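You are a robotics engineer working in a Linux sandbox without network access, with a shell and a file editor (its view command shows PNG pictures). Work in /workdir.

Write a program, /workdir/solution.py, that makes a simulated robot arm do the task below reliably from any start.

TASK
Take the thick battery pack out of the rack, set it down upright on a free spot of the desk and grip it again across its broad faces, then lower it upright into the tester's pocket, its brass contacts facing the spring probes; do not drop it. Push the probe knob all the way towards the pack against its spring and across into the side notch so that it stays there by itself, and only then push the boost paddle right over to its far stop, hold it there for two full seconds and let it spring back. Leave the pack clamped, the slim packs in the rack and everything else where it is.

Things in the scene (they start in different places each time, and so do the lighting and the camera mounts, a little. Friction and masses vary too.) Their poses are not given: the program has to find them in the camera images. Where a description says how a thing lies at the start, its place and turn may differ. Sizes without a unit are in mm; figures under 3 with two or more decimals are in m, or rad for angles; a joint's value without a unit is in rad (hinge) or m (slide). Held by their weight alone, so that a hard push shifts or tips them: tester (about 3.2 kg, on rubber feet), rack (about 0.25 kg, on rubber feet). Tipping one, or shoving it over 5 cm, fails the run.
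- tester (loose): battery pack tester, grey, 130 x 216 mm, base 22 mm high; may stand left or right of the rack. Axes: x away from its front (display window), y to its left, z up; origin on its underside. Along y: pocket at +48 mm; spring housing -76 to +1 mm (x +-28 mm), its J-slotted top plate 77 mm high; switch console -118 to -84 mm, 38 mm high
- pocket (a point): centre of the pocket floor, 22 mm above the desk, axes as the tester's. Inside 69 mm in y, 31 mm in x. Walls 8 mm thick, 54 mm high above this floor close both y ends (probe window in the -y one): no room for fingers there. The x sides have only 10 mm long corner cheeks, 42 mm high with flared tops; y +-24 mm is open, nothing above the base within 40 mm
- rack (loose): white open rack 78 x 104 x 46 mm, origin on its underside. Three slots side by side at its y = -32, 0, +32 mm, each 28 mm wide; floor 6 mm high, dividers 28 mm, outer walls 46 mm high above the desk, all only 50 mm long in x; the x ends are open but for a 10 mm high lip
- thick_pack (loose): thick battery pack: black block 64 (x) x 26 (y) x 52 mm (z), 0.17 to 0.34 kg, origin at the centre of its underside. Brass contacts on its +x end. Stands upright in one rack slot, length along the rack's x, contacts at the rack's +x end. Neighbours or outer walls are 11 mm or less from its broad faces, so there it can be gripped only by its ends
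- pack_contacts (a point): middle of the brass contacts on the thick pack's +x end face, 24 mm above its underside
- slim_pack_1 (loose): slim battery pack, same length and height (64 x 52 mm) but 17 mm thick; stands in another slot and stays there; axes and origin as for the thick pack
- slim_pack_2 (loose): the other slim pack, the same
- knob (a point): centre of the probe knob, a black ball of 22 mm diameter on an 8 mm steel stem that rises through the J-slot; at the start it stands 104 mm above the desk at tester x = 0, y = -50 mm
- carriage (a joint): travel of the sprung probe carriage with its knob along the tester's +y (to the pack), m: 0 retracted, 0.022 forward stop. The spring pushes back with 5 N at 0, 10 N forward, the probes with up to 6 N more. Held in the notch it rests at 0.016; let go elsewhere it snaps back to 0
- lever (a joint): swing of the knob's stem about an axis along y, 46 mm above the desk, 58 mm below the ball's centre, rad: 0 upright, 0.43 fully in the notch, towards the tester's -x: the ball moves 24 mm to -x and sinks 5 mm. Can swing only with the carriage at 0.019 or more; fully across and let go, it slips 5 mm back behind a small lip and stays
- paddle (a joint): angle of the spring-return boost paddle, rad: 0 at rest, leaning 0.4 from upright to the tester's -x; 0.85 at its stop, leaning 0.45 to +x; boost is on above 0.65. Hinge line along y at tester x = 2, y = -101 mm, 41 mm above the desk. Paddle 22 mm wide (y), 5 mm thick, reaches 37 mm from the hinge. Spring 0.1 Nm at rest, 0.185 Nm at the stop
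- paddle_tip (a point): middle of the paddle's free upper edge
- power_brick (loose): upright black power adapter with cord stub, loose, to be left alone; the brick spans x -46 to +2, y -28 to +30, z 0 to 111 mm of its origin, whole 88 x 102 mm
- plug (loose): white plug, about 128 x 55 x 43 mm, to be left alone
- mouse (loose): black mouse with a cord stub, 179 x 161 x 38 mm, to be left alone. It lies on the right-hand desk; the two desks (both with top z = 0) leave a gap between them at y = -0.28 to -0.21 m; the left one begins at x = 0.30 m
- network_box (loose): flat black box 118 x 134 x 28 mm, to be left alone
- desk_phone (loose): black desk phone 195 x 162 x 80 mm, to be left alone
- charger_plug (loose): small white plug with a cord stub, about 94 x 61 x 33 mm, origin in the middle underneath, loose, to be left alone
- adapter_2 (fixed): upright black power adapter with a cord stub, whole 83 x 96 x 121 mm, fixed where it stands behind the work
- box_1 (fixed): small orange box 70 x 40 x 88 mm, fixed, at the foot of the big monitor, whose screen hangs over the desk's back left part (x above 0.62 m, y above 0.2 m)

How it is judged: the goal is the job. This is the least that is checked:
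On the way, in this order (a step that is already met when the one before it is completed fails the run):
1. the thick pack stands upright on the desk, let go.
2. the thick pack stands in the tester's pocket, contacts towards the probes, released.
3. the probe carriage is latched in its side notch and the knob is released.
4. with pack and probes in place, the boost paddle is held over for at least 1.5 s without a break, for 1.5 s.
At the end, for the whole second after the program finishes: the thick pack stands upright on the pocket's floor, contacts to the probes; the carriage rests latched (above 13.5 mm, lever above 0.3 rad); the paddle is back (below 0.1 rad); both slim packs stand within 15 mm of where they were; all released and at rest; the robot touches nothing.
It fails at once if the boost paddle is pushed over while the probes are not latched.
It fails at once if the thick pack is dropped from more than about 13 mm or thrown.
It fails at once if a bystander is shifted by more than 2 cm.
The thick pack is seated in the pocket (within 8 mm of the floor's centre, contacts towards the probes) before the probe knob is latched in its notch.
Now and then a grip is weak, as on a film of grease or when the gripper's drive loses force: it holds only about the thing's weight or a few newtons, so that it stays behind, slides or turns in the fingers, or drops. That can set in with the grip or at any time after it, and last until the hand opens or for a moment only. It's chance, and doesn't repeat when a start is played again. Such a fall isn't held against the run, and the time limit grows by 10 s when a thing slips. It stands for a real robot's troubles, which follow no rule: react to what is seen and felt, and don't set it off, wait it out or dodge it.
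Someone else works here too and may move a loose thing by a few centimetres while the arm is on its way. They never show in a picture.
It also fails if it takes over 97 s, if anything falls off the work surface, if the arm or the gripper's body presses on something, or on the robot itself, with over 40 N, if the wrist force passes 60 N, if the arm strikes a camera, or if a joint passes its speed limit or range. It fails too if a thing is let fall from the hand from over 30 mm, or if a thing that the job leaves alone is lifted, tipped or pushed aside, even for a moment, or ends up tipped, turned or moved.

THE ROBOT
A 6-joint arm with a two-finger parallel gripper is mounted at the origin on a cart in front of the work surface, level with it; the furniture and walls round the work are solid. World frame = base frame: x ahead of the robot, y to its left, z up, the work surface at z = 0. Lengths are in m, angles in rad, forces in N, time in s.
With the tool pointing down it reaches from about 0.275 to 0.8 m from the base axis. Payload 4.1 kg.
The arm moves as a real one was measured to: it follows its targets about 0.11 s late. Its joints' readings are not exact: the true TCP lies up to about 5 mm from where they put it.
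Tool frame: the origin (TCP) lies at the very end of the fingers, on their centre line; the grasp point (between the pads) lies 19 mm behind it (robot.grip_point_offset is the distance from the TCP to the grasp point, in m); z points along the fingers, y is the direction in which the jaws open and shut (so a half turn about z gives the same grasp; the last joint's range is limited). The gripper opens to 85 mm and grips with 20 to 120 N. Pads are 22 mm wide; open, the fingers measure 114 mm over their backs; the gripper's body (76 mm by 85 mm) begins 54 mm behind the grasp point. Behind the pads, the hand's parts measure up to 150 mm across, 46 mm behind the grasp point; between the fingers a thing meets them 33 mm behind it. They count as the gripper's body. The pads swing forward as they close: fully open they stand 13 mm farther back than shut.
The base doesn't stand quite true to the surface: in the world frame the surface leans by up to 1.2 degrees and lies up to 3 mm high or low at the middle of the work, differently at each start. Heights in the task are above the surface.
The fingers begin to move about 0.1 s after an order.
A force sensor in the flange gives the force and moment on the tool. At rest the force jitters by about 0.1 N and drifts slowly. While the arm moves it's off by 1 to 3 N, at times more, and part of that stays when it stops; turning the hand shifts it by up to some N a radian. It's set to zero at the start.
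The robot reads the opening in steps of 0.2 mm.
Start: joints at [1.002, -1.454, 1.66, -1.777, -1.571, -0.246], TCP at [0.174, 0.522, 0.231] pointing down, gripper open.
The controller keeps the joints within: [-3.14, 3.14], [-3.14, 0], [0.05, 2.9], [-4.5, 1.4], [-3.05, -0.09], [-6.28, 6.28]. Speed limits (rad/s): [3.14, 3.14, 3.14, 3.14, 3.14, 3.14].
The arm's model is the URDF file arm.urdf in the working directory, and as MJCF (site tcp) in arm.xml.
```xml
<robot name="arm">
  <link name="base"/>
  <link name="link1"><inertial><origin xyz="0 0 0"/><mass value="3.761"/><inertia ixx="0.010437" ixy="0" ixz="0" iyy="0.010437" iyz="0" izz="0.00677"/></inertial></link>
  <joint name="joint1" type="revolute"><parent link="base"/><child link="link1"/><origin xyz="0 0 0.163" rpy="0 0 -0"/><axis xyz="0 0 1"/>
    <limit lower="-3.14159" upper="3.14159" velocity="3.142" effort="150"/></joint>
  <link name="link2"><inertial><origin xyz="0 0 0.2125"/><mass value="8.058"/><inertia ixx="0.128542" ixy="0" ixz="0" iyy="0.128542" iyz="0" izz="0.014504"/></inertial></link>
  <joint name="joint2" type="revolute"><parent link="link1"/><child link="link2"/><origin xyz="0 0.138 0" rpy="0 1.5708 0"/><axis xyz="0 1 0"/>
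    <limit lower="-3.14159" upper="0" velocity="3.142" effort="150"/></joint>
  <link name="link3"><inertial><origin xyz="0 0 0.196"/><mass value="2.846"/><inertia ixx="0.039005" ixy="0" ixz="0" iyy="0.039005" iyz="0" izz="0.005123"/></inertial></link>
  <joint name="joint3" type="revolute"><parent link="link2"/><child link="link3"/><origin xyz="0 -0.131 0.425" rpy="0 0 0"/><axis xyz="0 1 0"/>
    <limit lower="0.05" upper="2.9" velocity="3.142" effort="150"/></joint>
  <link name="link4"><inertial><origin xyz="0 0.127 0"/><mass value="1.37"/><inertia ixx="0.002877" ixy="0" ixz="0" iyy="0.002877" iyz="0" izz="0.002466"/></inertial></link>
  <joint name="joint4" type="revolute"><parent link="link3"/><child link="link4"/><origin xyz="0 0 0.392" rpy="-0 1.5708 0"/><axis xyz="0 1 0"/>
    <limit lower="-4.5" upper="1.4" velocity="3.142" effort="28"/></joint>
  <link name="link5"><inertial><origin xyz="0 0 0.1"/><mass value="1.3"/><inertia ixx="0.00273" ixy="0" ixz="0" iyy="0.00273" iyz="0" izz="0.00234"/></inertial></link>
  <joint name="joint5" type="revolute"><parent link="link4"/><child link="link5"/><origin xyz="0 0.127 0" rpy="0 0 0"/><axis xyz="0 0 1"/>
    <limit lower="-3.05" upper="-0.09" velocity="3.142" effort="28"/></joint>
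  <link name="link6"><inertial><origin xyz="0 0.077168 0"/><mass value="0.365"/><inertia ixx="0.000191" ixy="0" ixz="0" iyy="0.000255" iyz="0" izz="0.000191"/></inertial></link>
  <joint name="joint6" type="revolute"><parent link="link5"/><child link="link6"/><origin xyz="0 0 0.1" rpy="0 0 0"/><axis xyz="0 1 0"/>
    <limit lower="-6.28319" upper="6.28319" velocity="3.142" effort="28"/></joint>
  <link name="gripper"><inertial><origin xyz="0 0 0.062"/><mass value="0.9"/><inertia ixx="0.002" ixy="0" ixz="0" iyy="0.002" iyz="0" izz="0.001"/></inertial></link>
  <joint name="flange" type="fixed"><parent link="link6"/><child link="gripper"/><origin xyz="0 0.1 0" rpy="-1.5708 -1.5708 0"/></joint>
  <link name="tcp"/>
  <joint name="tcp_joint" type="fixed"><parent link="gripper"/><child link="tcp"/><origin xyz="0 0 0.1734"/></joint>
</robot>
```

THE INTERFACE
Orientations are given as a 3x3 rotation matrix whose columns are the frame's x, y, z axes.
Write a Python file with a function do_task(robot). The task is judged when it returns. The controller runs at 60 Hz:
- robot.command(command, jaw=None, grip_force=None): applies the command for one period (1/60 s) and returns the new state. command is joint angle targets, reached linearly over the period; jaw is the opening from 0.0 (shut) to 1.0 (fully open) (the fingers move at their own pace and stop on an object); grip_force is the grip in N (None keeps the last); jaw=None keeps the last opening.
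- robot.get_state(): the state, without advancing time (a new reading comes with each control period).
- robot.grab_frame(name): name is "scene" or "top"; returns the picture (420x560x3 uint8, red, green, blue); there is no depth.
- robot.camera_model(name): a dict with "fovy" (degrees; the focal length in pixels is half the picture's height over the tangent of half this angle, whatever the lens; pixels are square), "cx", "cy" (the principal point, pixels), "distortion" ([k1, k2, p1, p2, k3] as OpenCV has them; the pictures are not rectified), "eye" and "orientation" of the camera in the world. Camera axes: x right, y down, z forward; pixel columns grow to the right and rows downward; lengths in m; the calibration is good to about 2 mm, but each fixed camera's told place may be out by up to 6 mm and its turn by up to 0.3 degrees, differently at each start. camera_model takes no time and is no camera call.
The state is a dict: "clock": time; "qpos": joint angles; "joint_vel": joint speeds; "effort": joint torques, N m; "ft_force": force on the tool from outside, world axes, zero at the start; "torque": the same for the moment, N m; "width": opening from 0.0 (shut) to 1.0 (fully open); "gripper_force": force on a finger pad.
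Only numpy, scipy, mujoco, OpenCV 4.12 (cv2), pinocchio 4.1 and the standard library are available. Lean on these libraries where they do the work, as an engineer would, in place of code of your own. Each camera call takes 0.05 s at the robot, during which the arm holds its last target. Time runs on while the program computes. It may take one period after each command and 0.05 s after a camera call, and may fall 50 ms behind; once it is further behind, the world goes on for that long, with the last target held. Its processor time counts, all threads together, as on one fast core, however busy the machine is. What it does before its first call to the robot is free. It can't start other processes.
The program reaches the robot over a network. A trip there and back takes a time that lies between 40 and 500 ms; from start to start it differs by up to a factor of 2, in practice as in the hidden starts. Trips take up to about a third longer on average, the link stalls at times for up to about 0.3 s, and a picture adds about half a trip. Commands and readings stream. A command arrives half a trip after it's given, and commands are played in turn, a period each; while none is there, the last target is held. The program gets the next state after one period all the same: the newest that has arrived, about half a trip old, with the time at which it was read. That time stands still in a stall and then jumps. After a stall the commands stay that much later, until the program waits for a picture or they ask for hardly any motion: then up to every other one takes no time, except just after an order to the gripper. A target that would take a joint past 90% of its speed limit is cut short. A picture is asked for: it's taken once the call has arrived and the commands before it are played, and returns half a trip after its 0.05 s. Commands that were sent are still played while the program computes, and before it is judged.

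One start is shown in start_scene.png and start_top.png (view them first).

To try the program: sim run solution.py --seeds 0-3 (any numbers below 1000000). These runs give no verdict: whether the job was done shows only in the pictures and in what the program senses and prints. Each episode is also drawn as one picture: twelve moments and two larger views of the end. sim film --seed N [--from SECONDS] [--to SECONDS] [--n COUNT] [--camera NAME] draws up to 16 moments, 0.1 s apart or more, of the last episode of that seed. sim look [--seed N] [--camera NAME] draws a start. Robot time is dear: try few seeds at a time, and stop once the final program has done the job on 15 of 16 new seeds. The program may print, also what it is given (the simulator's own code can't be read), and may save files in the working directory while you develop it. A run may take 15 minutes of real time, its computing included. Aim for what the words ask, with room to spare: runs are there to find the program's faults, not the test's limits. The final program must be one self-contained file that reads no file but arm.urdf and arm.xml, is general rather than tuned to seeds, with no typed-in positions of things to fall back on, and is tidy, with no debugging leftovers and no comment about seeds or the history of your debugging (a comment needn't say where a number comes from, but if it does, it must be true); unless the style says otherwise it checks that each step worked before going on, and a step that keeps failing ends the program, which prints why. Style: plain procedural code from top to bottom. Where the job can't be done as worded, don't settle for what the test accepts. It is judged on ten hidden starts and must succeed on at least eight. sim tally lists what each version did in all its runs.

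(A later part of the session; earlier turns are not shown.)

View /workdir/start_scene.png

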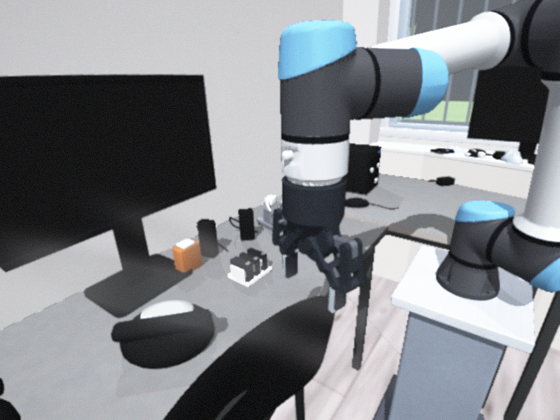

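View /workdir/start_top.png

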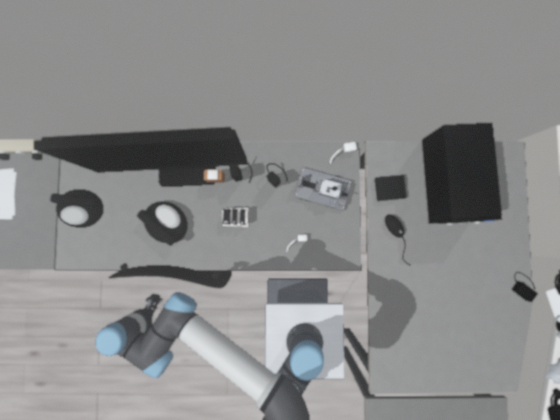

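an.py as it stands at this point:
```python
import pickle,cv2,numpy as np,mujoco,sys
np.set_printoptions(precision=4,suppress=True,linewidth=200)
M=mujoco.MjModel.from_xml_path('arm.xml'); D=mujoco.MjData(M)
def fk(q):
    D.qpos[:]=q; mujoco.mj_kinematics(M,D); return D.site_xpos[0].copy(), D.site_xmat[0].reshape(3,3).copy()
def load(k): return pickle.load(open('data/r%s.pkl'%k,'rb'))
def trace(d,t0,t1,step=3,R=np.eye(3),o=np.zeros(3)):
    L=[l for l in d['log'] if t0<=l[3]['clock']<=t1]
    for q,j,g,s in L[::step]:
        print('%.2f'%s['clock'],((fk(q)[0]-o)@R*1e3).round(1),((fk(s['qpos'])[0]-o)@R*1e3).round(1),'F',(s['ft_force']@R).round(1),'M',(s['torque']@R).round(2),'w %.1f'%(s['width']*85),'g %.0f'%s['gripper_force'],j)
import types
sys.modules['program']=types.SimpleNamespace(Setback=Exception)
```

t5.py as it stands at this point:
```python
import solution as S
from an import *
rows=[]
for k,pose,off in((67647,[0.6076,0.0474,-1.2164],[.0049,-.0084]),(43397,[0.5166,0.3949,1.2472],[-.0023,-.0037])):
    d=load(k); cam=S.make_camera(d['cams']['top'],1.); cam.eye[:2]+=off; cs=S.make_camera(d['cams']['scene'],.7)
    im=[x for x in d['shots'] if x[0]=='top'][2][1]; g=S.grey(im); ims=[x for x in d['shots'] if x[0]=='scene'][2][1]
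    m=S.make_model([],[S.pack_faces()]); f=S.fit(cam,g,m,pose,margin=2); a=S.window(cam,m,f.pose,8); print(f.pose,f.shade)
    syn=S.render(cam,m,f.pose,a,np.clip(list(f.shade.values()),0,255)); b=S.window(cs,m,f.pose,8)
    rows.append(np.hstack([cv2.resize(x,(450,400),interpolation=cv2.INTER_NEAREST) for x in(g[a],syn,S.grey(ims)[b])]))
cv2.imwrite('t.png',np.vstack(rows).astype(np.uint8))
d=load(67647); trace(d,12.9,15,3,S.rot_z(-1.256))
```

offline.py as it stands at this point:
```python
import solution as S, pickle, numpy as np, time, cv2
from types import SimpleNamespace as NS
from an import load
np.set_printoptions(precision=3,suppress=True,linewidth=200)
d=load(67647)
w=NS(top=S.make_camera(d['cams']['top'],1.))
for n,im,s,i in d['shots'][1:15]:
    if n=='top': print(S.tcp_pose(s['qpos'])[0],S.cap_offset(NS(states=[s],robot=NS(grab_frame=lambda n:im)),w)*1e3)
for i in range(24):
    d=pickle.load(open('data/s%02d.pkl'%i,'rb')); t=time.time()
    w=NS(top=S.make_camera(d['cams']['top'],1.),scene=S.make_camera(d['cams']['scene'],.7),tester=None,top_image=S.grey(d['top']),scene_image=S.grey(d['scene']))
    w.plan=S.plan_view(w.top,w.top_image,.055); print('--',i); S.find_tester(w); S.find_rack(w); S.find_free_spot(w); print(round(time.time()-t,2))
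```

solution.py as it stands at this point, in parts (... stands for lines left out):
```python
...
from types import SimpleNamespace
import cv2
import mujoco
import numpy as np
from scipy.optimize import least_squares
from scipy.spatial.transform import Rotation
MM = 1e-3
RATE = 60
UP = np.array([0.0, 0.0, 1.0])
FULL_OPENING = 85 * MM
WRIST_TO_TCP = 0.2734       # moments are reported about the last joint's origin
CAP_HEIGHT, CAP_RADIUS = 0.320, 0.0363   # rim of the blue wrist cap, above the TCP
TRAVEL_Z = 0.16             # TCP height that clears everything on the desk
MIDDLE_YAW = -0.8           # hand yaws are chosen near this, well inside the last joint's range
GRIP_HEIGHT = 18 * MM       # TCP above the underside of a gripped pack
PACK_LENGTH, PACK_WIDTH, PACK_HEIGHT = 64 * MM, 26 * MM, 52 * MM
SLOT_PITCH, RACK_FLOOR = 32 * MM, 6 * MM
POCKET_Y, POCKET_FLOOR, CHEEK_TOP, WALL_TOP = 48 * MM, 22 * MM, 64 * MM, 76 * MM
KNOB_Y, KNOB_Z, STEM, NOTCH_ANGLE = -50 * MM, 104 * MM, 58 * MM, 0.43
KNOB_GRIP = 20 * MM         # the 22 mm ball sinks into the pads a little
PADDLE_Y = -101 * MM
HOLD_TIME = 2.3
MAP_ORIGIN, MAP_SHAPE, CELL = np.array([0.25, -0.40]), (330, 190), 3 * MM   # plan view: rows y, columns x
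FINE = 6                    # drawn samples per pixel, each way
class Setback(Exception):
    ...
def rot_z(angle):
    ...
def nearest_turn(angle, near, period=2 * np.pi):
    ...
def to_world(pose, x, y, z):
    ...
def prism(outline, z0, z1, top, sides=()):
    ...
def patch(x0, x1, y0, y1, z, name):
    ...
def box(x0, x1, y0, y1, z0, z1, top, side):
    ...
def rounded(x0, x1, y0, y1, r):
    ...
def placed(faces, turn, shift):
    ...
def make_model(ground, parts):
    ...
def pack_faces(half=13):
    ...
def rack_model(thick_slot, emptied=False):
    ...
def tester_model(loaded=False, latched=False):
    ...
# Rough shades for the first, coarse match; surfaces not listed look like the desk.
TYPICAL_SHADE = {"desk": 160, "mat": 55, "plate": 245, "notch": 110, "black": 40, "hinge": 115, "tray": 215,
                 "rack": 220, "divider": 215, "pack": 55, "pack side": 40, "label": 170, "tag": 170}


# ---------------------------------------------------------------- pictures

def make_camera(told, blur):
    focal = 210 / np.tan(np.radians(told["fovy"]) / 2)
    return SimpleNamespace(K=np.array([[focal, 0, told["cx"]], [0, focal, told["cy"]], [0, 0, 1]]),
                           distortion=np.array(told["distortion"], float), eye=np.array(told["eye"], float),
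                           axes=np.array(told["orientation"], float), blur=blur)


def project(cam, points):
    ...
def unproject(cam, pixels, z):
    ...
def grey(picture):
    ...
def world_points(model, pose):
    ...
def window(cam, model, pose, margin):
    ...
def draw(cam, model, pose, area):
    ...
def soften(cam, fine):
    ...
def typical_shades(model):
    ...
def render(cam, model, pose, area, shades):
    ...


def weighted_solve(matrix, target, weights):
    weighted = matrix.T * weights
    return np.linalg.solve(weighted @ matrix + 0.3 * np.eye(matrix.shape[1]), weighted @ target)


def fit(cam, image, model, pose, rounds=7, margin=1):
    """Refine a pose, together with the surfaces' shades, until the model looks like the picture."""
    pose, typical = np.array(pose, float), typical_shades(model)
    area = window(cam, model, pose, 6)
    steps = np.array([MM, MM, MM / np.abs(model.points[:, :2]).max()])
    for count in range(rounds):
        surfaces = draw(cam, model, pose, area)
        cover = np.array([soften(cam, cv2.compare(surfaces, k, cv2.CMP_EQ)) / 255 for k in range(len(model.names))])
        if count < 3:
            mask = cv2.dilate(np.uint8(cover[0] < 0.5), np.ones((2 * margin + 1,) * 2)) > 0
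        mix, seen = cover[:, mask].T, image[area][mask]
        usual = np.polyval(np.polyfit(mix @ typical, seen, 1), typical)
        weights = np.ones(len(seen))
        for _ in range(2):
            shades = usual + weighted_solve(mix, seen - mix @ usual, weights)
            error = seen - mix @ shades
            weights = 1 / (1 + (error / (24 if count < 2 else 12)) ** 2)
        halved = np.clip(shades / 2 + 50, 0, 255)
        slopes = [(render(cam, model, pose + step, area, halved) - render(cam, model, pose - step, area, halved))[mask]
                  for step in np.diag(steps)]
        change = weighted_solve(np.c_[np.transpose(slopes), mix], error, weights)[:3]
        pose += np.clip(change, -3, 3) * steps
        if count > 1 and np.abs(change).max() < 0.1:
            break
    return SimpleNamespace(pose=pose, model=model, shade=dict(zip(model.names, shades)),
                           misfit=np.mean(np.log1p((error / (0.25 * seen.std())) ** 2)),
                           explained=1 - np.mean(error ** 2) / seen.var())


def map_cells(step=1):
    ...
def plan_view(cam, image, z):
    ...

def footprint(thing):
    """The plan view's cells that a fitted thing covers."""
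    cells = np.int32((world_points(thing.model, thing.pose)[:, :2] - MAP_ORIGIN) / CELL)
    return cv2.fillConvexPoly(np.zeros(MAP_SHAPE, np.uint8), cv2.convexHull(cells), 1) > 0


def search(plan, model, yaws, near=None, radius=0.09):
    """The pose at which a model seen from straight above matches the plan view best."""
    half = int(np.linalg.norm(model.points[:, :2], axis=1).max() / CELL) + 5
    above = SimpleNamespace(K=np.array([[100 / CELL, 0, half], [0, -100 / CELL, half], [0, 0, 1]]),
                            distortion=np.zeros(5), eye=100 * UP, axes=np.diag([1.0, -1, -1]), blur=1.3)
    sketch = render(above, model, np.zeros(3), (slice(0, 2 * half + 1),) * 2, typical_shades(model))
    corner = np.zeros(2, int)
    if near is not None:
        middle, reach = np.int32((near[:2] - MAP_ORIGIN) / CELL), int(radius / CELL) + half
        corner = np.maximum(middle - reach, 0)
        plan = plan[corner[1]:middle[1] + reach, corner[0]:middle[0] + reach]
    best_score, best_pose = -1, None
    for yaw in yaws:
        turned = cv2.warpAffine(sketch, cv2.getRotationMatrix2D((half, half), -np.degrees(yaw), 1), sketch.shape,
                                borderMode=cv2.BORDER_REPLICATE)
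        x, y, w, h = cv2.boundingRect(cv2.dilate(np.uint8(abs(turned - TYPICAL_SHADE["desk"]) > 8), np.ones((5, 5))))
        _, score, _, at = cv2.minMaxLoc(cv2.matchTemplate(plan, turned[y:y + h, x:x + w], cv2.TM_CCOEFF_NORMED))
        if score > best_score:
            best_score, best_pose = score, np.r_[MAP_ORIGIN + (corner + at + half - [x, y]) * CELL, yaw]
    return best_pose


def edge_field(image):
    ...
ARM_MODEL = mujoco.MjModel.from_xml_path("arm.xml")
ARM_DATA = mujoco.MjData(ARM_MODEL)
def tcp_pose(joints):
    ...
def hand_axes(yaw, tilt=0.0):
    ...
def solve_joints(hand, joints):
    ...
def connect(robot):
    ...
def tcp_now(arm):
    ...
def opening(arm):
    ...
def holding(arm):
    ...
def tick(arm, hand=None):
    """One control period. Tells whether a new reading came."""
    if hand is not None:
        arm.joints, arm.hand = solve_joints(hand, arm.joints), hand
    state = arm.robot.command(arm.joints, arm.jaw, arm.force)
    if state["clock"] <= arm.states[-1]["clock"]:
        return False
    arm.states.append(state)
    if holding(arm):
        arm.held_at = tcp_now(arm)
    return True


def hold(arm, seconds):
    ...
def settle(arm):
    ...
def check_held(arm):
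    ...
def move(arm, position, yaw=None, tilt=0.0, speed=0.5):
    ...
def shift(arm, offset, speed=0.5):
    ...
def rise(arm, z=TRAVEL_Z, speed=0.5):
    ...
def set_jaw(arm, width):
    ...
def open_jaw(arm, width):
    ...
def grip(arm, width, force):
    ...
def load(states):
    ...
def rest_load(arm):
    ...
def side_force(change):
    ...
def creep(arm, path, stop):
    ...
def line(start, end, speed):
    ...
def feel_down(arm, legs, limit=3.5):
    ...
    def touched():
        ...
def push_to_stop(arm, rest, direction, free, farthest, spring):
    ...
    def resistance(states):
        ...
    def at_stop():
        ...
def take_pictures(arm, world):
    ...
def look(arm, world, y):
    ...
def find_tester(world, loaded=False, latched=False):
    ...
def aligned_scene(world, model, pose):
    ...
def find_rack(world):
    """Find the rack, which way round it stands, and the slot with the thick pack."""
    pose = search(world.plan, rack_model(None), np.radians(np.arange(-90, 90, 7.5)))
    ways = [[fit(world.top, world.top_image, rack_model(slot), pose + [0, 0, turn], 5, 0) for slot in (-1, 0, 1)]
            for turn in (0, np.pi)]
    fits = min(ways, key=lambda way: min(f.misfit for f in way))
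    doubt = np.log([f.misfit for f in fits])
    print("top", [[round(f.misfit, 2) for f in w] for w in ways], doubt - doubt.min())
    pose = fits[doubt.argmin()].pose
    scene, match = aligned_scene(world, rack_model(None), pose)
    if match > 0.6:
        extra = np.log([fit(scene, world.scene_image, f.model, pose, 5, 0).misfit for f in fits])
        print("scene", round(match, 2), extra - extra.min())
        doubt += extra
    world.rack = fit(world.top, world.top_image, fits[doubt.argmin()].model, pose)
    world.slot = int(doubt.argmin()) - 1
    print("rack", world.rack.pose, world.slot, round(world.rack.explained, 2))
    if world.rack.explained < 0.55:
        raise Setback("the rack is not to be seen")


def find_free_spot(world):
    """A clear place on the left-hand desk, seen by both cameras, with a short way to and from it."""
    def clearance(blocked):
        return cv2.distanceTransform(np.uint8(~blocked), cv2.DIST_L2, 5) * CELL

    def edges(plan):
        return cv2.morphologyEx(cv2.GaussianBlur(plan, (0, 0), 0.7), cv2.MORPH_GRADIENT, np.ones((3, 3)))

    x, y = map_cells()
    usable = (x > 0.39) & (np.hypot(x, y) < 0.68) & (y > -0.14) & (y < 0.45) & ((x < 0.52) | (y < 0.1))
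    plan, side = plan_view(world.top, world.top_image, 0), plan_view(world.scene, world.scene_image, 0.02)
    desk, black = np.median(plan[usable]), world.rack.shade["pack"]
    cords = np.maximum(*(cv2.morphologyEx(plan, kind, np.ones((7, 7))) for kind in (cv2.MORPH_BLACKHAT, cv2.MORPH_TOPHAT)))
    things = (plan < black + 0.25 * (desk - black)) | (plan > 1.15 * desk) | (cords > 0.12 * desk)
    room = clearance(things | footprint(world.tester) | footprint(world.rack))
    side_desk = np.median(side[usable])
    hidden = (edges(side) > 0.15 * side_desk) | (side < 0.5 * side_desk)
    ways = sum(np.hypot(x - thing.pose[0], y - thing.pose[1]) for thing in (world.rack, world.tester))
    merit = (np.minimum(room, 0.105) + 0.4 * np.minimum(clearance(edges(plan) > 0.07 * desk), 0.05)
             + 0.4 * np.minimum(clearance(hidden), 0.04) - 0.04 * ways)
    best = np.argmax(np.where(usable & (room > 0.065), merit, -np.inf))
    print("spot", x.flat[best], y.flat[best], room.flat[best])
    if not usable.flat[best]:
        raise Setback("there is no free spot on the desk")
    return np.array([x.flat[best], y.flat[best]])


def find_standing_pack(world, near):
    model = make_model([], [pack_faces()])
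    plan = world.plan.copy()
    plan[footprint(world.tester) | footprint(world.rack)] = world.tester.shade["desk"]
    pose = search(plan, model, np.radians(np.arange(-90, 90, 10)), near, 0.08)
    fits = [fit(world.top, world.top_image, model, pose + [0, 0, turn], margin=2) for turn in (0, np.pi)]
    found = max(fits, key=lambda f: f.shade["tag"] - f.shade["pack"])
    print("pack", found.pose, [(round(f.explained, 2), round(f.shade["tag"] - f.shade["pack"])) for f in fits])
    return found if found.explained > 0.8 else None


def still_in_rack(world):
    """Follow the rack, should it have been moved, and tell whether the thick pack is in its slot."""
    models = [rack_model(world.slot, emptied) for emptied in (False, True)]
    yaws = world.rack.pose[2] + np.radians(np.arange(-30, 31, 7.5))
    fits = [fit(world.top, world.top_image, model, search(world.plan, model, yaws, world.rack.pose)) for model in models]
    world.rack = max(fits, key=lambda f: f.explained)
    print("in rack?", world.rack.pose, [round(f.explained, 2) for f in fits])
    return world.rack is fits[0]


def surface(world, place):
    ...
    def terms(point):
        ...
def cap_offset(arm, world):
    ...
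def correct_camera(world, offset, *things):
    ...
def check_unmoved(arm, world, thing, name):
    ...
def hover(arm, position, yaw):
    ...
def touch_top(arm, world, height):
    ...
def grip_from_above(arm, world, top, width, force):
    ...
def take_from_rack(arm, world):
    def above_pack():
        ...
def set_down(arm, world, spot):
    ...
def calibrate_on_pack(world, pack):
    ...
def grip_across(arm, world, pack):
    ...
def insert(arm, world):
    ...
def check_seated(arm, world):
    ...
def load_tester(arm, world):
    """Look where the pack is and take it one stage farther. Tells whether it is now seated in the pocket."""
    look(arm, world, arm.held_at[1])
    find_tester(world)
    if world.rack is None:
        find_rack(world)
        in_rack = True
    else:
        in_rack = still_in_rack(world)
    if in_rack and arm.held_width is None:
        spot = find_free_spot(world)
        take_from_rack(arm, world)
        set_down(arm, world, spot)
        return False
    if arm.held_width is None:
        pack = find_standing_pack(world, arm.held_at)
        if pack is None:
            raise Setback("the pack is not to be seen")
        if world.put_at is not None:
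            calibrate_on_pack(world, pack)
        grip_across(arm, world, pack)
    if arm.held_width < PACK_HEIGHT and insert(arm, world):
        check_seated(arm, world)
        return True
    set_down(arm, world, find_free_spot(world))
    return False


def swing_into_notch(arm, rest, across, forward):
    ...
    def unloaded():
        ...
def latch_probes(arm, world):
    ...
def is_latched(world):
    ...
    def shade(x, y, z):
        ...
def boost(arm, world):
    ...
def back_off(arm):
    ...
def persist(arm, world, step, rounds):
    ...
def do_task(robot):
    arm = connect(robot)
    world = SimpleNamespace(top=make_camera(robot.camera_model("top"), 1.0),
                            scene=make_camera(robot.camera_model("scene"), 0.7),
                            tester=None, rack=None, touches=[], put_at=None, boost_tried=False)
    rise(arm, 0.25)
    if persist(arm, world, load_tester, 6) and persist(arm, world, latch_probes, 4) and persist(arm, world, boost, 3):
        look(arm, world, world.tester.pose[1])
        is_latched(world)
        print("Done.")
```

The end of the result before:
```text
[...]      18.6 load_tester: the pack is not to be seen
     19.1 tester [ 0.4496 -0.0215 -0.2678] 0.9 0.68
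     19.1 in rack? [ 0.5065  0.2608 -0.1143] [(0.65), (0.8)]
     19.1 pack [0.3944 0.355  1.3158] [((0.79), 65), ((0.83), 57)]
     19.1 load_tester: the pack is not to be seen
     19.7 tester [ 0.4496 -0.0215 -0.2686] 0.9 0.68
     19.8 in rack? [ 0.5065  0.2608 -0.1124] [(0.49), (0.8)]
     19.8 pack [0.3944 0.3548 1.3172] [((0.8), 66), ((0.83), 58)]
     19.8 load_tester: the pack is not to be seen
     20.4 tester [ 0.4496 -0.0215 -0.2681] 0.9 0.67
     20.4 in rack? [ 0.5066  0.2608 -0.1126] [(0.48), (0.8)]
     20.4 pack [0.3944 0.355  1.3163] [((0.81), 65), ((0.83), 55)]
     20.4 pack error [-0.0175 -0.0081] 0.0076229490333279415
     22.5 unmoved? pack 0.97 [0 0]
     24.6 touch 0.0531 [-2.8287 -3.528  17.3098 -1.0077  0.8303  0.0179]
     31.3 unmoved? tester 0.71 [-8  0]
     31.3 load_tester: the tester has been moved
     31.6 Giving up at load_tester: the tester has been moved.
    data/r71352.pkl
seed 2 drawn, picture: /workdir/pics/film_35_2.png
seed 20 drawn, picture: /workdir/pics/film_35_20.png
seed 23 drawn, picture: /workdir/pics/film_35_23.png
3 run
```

```bash
cd /workdir; cat > t5.py <<'E'
import solution as S
from an import *
rows=[]
for k,pose,off,j in((48876,[.595,.098,-1.85],[-.0031,-.0048],2),(48876,[.592,.085,-1.85],[-.0031,-.0048],4),(33861,[.568,-.136,-1.37],[.0015,.0055],2),(71352,[.391,.374,-1.83],[.0005,-.0007],2)):
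    d=load(k); cam=S.make_camera(d['cams']['top'],1.); cam.eye[:2]+=off; cs=S.make_camera(d['cams']['scene'],.7)
    im=[x for x in d['shots'] if x[0]=='top'][j]; ims=[x for x in d['shots'] if x[0]=='scene' and x[3]==im[3]][0][1]; im=im[1]
    u,v=S.project(cam,[pose[0],pose[1],.03])[0].astype(int); a=im[v-22:v+22,u-22:u+22]
    u,v=S.project(cs,[pose[0],pose[1],.03])[0].astype(int); b=ims[v-28:v+28,u-28:u+28]
    print(S.grey(a)[22].astype(int))
    rows.append(np.vstack([cv2.resize(x,(350,350),interpolation=cv2.INTER_NEAREST) for x in(a,b)]))
cv2.imwrite('t.png',np.hstack(rows)[...,::-1])
E
python t5.py
```

View /workdir/t.png

```text
[171 170 172 171 171 170 171 171 169 170 170 170 170 168 157 132 123 119 105  88  82  80  78  74  75  70  70  71  67  67  76  95 110 119 129 133 136 147 161 168 170 170 170 168]
[171 171 169 169 170 169 171 170 169 170 170 171 170 170 170 162 137 104  85  80  76  74  76  73  73  74  71  77 106 142 161 156 129 110 113 115 119 130 145 159 167 167 168 168]
[151 149 144 133 110  94  90  90  90  89  89  88  86  83  71  63  70  87  91  80  63  57  57  57  58  56  61  60  61  63  70 102 133 150 152 153 152 153 151 152 153 151 151 150]
[149 146 149 149 147 149 148 147 147 148 146 146 143 134 119 108 103  94  77  65  60  57  57  53  52  54  55  50  49  44  45  52  72  94 106 111 108  99  93  97 103 108 115 119]
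```

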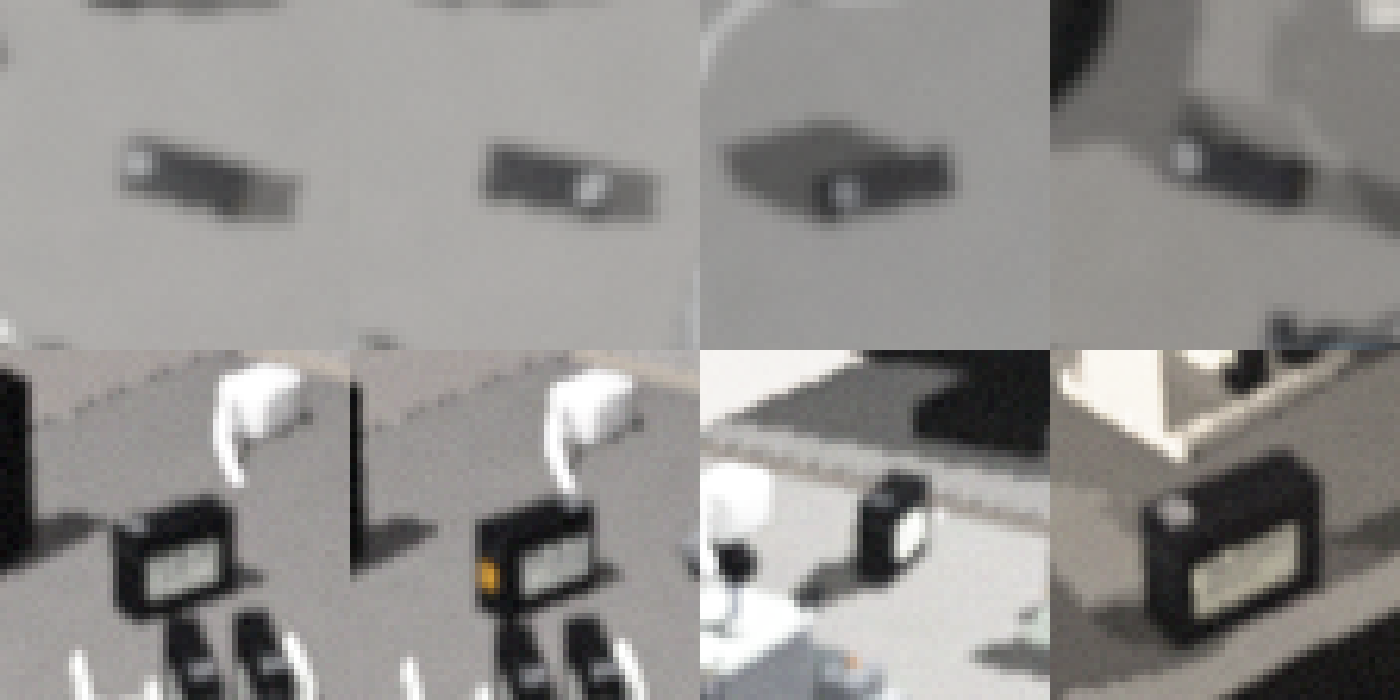

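```bash
cd /workdir; python - <<'E'
s=open('solution.py').read()
def rep(a,b):
    global s
    assert s.count(a)==1,(s.count(a),a)
    s=s.replace(a,b)
def between(a,b,new):
    global s
    i=s.index(a); j=s.index(b,i) if b else len(s)
    s=s[:i]+new+s[j:]
rep('def make_camera(told, blur):\n','def make_camera(told, blur, darkest):\n    """`blur` is in pixels; `darkest` is how dark a background can be, as a share of the desk\'s shade."""\n')
rep('blur=blur)\n','blur=blur, darkest=darkest)\n')
rep('"top"), 1.0)','"top"), 1.0, 0.56)'); rep('"scene"), 0.7)','"scene"), 0.7, 0.0)')
rep('''def fit(cam''','''def even_background(cam, crop, showing):
    """Take the shadows out of what shows round a model, judging by the pixels just clear of it."""
    clear = np.float32(showing > 0.96)
    desk = np.percentile(crop[clear > 0], 75)
    nearby = (cv2.GaussianBlur(crop * clear, (9, 9), 1.0) + 1e-4 * desk) / (cv2.GaussianBlur(clear, (9, 9), 1.0) + 1e-4)
    return crop + showing * (desk - np.clip(nearby, cam.darkest * desk, 1.05 * desk))


def fit(cam''')
rep("cover[:, mask].T, image[area][mask]","cover[:, mask].T, even_background(cam, image[area], cover[0])[mask]")
rep('def search(plan, model, yaws, near=None, radius=0.09):\n    """The pose at which a model seen from straight above matches the plan view best."""',
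    'def search(plan, model, yaws, near=None, radius=0.09, ceiling=255):\n    """The pose at which a model seen from straight above, no brighter than `ceiling`, matches the plan view best."""')
rep('''        _, score, _, at = cv2.minMaxLoc(cv2.matchTemplate(plan, turned[y:y + h, x:x + w], cv2.TM_CCOEFF_NORMED))
''','''        scores = cv2.matchTemplate(plan, np.minimum(turned[y:y + h, x:x + w], ceiling), cv2.TM_CCOEFF_NORMED)
        _, score, _, at = cv2.minMaxLoc(scores)
''')
between('def find_standing_pack','def still_in_rack','''def find_standing_pack(world, near, facing):
    model = make_model([], [pack_faces()])
    # Shadows are taken out by cutting off all that is more than a third of the way from black to the desk's shade.
    black, desk = world.black, world.desk
    plan = np.float32(np.clip((world.plan - black) / (desk - black), 0, 0.33))
    plan[footprint(world.tester) | footprint(world.rack)] = 0.33
    ceiling = TYPICAL_SHADE["pack"] + 0.33 * (TYPICAL_SHADE["desk"] - TYPICAL_SHADE["pack"])
    pose = search(plan, model, facing + np.radians(np.arange(-45, 46, 7.5)), near, 0.08, ceiling)
    found = fit(world.top, world.top_image, model, pose, margin=2)
    print("pack", found.pose, round(found.explained, 2), {k: round(v) for k, v in found.shade.items()}, round(black), round(desk))
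    return found if found.explained > 0.75 else None


''')
rep('''    world.slot = int(''','''    world.black, world.desk = world.rack.shade["pack"], world.rack.shade["desk"]
    world.slot = int(''')
rep('np.median(plan[usable]), world.rack.shade["pack"]','np.median(plan[usable]), world.black')
rep('find_standing_pack(world, arm.held_at)','find_standing_pack(world, arm.held_at[:2], arm.held_at[3] + world.contacts)')
rep('arm.held_at = tcp_now(arm)','arm.held_at = np.r_[tcp_now(arm), arm.hand[3]]')
open('solution.py','w').write(s)
E
sed -i "s/'top'\],1\.)/'top'],1.,.56)/g; s/'scene'\],\.7)/'scene'],.7,0)/g" offline.py t5.py
cat > t7.py <<'E'
import solution as S
from an import *
from types import SimpleNamespace as NS
for k,pose,off,j in((67647,[.61,.044,-1.256],[.0049,-.0085],2),(43397,[.517,.395,1.232],[-.0023,-.0037],2),(48876,[.595,.098,-1.856],[-.0031,-.0048],2),(48876,[.592,.085,1.28],[-.0031,-.0048],4),(33861,[.568,-.136,-1.37],[.0015,.0055],2),(71352,[.391,.374,-1.833],[.0005,-.0007],2)):
    d=load(k); w=NS(top=S.make_camera(d['cams']['top'],1.,.56),scene=S.make_camera(d['cams']['scene'],.7,0),tester=None); w.top.eye[:2]+=off
    def use(j):
        im=[x for x in d['shots'] if x[0]=='top'][j]; w.scene_image=S.grey([x for x in d['shots'] if x[0]=='scene' and x[3]==im[3]][0][1]); w.top_image=S.grey(im[1]); w.plan=S.plan_view(w.top,w.top_image,.055)
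    use(0); S.find_tester(w); S.find_rack(w); use(j); S.find_tester(w); S.still_in_rack(w)
    f=S.find_standing_pack(w,np.array(pose[:2]),pose[2]); print('   ERR',(pose[:2]-f.pose[:2])@S.rot_z(pose[2])[:2,:2]*1e3,f.pose[2]-pose[2],'\n')
E
python t7.py | sed 's/np.float64//g'; python offline.py | sed 's/np.float64//g' | awk '/^--/{printf "\n"} {printf "%s | ", $0}' | cut -c1-200
```

```text
tester [0.5308 0.3485 0.3156] 0.95 0.38
top [[(1.12), (0.57), (1.04)], [(1.3), (0.85), (1.34)]] [0.6772 0.     0.6026]
scene 0.94 [0.1713 0.     0.1821]
rack [ 0.4615  0.0201 -0.1858] 0 0.92
tester [0.5308 0.3485 0.3143] 0.95 0.38
in rack? [ 0.4625  0.0202 -0.1867] [(0.32), (0.96)]
pack [ 0.6077  0.047  -1.2207] 0.94 {'desk': 167, 'label': 155, 'pack': 64, 'pack side': 19, 'tag': 152} 67 155
   ERR [3.5145 1.2271] 0.03534063743057225 

tester [ 0.5307 -0.0192 -0.3395] 0.93 0.49
top [[(1.01), (0.81), (0.57)], [(0.88), (1.09), (1.27)]] [0.5694 0.344  0.    ]
scene 0.95 [0.3107 0.228  0.    ]
rack [ 0.4157  0.2532 -0.0474] 1 0.92
tester [ 0.5306 -0.0192 -0.3391] 0.93 0.49
in rack? [ 0.4158  0.253  -0.0662] [(0.64), (0.94)]
pack [0.5169 0.395  1.2441] 0.96 {'desk': 163, 'label': 132, 'pack': 74, 'pack side': 37, 'tag': 169} 75 158
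   ERR [-0.0057 -0.0578] 0.01206876459708095 

tester [ 0.448  -0.0638 -0.2844] 0.89 0.58
top [[(1.0), (0.84), (0.71)], [(0.92), (1.11), (1.3)]] [0.3371 0.1605 0.    ]
scene 0.82 [0.6189 0.5873 0.    ]
rack [ 0.4883  0.213  -0.7274] 1 0.87
tester [ 0.4479 -0.0638 -0.2811] 0.89 0.58
in rack? [ 0.4879  0.2127 -0.7188] [(0.61), (0.87)]
pack [ 0.5956  0.0955 -1.8604] 0.98 {'desk': 173, 'label': 195, 'pack': 70, 'pack side': 96, 'tag': 175} 83 170
   ERR [-2.209  -1.3231] -0.0043652066844994675 

tester [ 0.448  -0.0638 -0.2844] 0.89 0.58
top [[(1.0), (0.84), (0.71)], [(0.92), (1.11), (1.3)]] [0.3371 0.1605 0.    ]
scene 0.82 [0.6189 0.5873 0.    ]
rack [ 0.4883  0.213  -0.7274] 1 0.87
tester [ 0.4643 -0.0729 -0.2831] 0.9 0.55
in rack? [ 0.4879  0.2124 -0.7213] [(0.62), (0.86)]
pack [0.5892 0.0777 1.3335] 0.96 {'desk': 173, 'label': 184, 'pack': 75, 'pack side': 91, 'tag': 185} 83 170
   ERR [ 7.7641 -0.5541] 0.05346197656536522 

tester [0.5179 0.1608 0.003 ] 0.72 1.05
top [[(0.9), (0.75), (0.93)], [(1.11), (0.93), (1.07)]] [0.1911 0.     0.2204]
scene 0.64 [0.0609 0.     0.281 ]
rack [ 0.4144 -0.1389  0.065 ] 0 0.83
tester [0.496  0.1764 0.0087] 0.81 0.95
in rack? [ 0.4098 -0.1384  0.057 ] [(0.53), (0.77)]
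pack [ 0.5694 -0.1345 -1.3666] 0.96 {'desk': 155, 'label': 159, 'pack': 59, 'pack side': 46, 'tag': 131} 74 154
   ERR [ 1.2338 -1.6968] 0.003407715203052053 

tester [ 0.4492 -0.021  -0.2621] 0.91 0.58
top [[(1.2), (1.04), (0.77)], [(1.05), (1.34), (1.42)]] [0.4388 0.3041 0.    ]
scene 0.73 [0.2751 0.2565 0.    ]
rack [ 0.5038  0.2605 -0.0909] 1 0.85
tester [ 0.4496 -0.0212 -0.2696] 0.92 0.58
in rack? [ 0.5054  0.2606 -0.1124] [(0.7), (0.84)]
pack [ 0.3969  0.3724 -1.847 ] 0.98 {'desk': 147, 'label': 126, 'pack': 51, 'pack side': 42, 'tag': 162} 50 150
   ERR [-0.0164 -6.0779] -0.014003029925341304 

[0.457 0.029 0.1  ] [ 4.901 -8.456] | [0.31  0.164 0.18 ] [ 5.424 -6.057] | [0.31  0.227 0.18 ] [ 5.5   -6.085] | [0.31  0.226 0.18 ] [ 5.463 -5.946] | [0.31  0.227 0.18 ] [ 5.344 -5.948] | 
-- 0 | tester [0.526 0.357 0.315] 0.95 0.38 | top [[(1.11), (0.57), (1.04)], [(1.31), (0.86), (1.34)]] [0.667 0.    0.601] | rack [ 0.457  0.029 -0.185] 0 0.92 | spot 0.61 0.043999999999999984 0.10493
-- 1 | tester [ 0.533 -0.016 -0.339] 0.93 0.5 | top [[(1.01), (0.81), (0.57)], [(0.89), (1.14), (1.31)]] [0.57  0.352 0.   ] | scene 0.86 [0.25  0.199 0.   ] | rack [ 0.418  0.257 -0.046] 1 0.92 | spo
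-- 2 | tester [ 0.451 -0.059 -0.284] 0.89 0.59 | top [[(0.97), (0.84), (0.7)], [(0.91), (1.15), (1.28)]] [0.331 0.187 0.   ] | rack [ 0.492  0.218 -0.726] 1 0.87 | spot 0.394 0.33199999999999996 0.105
-- 3 | tester [0.46  0.298 0.054] 0.94 0.48 | top [[(0.79), (0.49), (0.89)], [(1.15), (0.69), (1.07)]] [0.478 0.    0.593] | rack [ 0.429 -0.045 -0.357] 0 0.94 | spot 0.5469999999999999 -0.139 0.10066
-- 4 | tester [ 0.459  0.379 -0.148] 0.94 0.5 | top [[(0.52), (0.71), (1.03)], [(1.27), (0.97), (0.75)]] [0.    0.306 0.678] | rack [ 0.631 -0.09  -0.038] -1 0.93 | spot 0.595 0.09799999999999998 0.10
-- 5 | tester [ 0.516  0.042 -0.294] 0.9 0.68 | top [[(1.12), (0.85), (0.58)], [(0.88), (1.16), (1.39)]] [0.655 0.387 0.   ] | scene 0.75 [0.214 0.125 0.   ] | rack [0.396 0.375 0.027] 1 0.93 | spot 0
-- 6 | tester [ 0.485 -0.097 -0.083] 0.87 0.67 | top [[(1.06), (0.81), (0.35)], [(0.63), (1.08), (1.3)]] [1.102 0.828 0.   ] | scene 0.92 [0.464 0.387 0.   ] | rack [ 0.469  0.366 -0.305] 1 0.97 | spo
-- 7 | tester [ 0.454  0.21  -0.198] 0.89 0.65 | top [[(0.9), (0.55), (0.87)], [(1.07), (0.76), (1.02)]] [0.488 0.    0.451] | rack [ 0.568 -0.16   0.004] 0 0.93 | spot 0.523 -0.013000000000000012 0.0
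-- 8 | tester [ 0.55  -0.014  0.205] 0.95 0.43 | top [[(0.88), (0.7), (0.42)], [(0.8), (1.12), (1.28)]] [0.732 0.504 0.   ] | scene 0.77 [0.411 0.343 0.   ] | rack [ 0.539  0.323 -0.251] 1 0.96 | spot
-- 9 | tester [0.546 0.332 0.183] 0.9 0.57 | top [[(1.06), (0.96), (0.46)], [(0.85), (1.19), (1.35)]] [0.833 0.732 0.   ] | rack [ 0.481 -0.019  0.592] 1 0.94 | spot 0.577 0.09799999999999998 0.104934
-- 10 | tester [ 0.479 -0.08   0.189] 0.93 0.51 | top [[(1.2), (1.0), (0.43)], [(0.57), (1.16), (1.31)]] [1.029 0.848 0.   ] | scene 0.87 [0.38  0.232 0.   ] | rack [0.505 0.387 0.178] 1 0.95 | spot 0
-- 11 | tester [ 0.59  -0.053 -0.325] 0.86 0.7 | top [[(0.44), (1.1), (1.18)], [(1.35), (1.33), (0.76)]] [0.    0.924 0.992] | scene 0.68 [0.    0.665 0.747] | rack [ 0.524  0.189 -0.882] -1 0.95 | sp
-- 12 | tester [ 0.492  0.346 -0.235] 0.91 0.62 | top [[(1.18), (1.14), (0.37)], [(0.68), (1.43), (1.44)]] [1.158 1.12  0.   ] | rack [0.455 0.06  0.276] 1 0.95 | spot 0.583 0.09499999999999997 0.0910
-- 13 | tester [ 0.525  0.219 -0.157] 0.9 0.66 | top [[(0.66), (0.29), (0.67)], [(0.9), (0.53), (0.83)]] [0.809 0.    0.822] | rack [ 0.527 -0.111 -0.478] 0 0.97 | spot 0.403 -0.028000000000000025 0.1
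-- 14 | tester [0.528 0.408 0.264] 0.92 0.49 | top [[(0.57), (0.69), (0.92)], [(1.21), (1.06), (0.89)]] [0.    0.197 0.481] | rack [ 0.443 -0.141 -0.332] -1 0.89 | spot 0.40900000000000003 0.208999999
-- 15 | tester [ 0.522  0.033 -0.318] 0.9 0.66 | top [[(1.13), (0.9), (0.5)], [(0.73), (1.13), (1.38)]] [0.822 0.591 0.   ] | scene 0.72 [0.214 0.16  0.   ] | rack [0.523 0.23  0.08 ] 1 0.94 | spot 0.
-- 16 | tester [ 0.534 -0.018 -0.099] 0.86 0.79 | top [[(1.25), (0.8), (0.99)], [(1.18), (0.99), (1.44)]] [0.448 0.    0.219] | scene 0.82 [0.19 0.   0.16] | rack [ 0.567  0.242 -0.007] 0 0.87 | spot 
-- 17 | tester [ 0.548  0.222 -0.11 ] 0.93 0.51 | top [[(0.77), (0.3), (0.72)], [(1.1), (0.69), (1.14)]] [0.942 0.    0.873] | rack [ 0.54  -0.019  0.651] 0 0.97 | spot 0.391 0.33799999999999997 0.104
-- 18 | tester [ 0.508  0.334 -0.29 ] 0.91 0.57 | top [[(0.91), (0.98), (0.41)], [(0.63), (1.12), (1.05)]] [0.786 0.861 0.   ] | rack [ 0.496 -0.093 -0.226] 1 0.95 | spot 0.55 0.055999999999999994 0.1
-- 19 | tester [ 0.5    0.215 -0.309] 0.95 0.42 | top [[(0.56), (0.86), (1.01)], [(1.17), (1.09), (0.73)]] [0.    0.429 0.584] | rack [ 0.588 -0.059  0.031] -1 0.92 | spot 0.397 0.401 0.105000004 | 0.
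-- 20 | tester [0.516 0.155 0.004] 0.73 1.05 | top [[(0.9), (0.75), (0.94)], [(1.13), (0.9), (1.02)]] [0.173 0.    0.226] | rack [ 0.413 -0.144  0.061] 0 0.83 | spot 0.391 0.33199999999999996 0.098269
-- 21 | tester [ 0.495 -0.02  -0.289] 0.89 0.62 | top [[(0.64), (0.99), (1.04)], [(1.29), (1.18), (0.91)]] [0.    0.442 0.486] | scene 0.87 [0.    0.191 0.191] | rack [ 0.581  0.201 -0.172] -1 0.89 | 
-- 22 | tester [0.525 0.293 0.114] 0.86 0.78 | top [[(0.39), (0.9), (1.11)], [(1.31), (1.17), (0.69)]] [0.    0.841 1.046] | rack [ 0.629 -0.093  0.575] -1 0.96 | spot 0.469 -0.010000000000000009 0.11
-- 23 | tester [ 0.449 -0.02  -0.262] 0.91 0.59 | top [[(1.01), (0.91), (0.58)], [(0.92), (1.27), (1.28)]] [0.553 0.453 0.   ] | scene 0.81 [0.339 0.301 0.   ] | rack [ 0.505  0.261 -0.091] 1 0.91 | s
```

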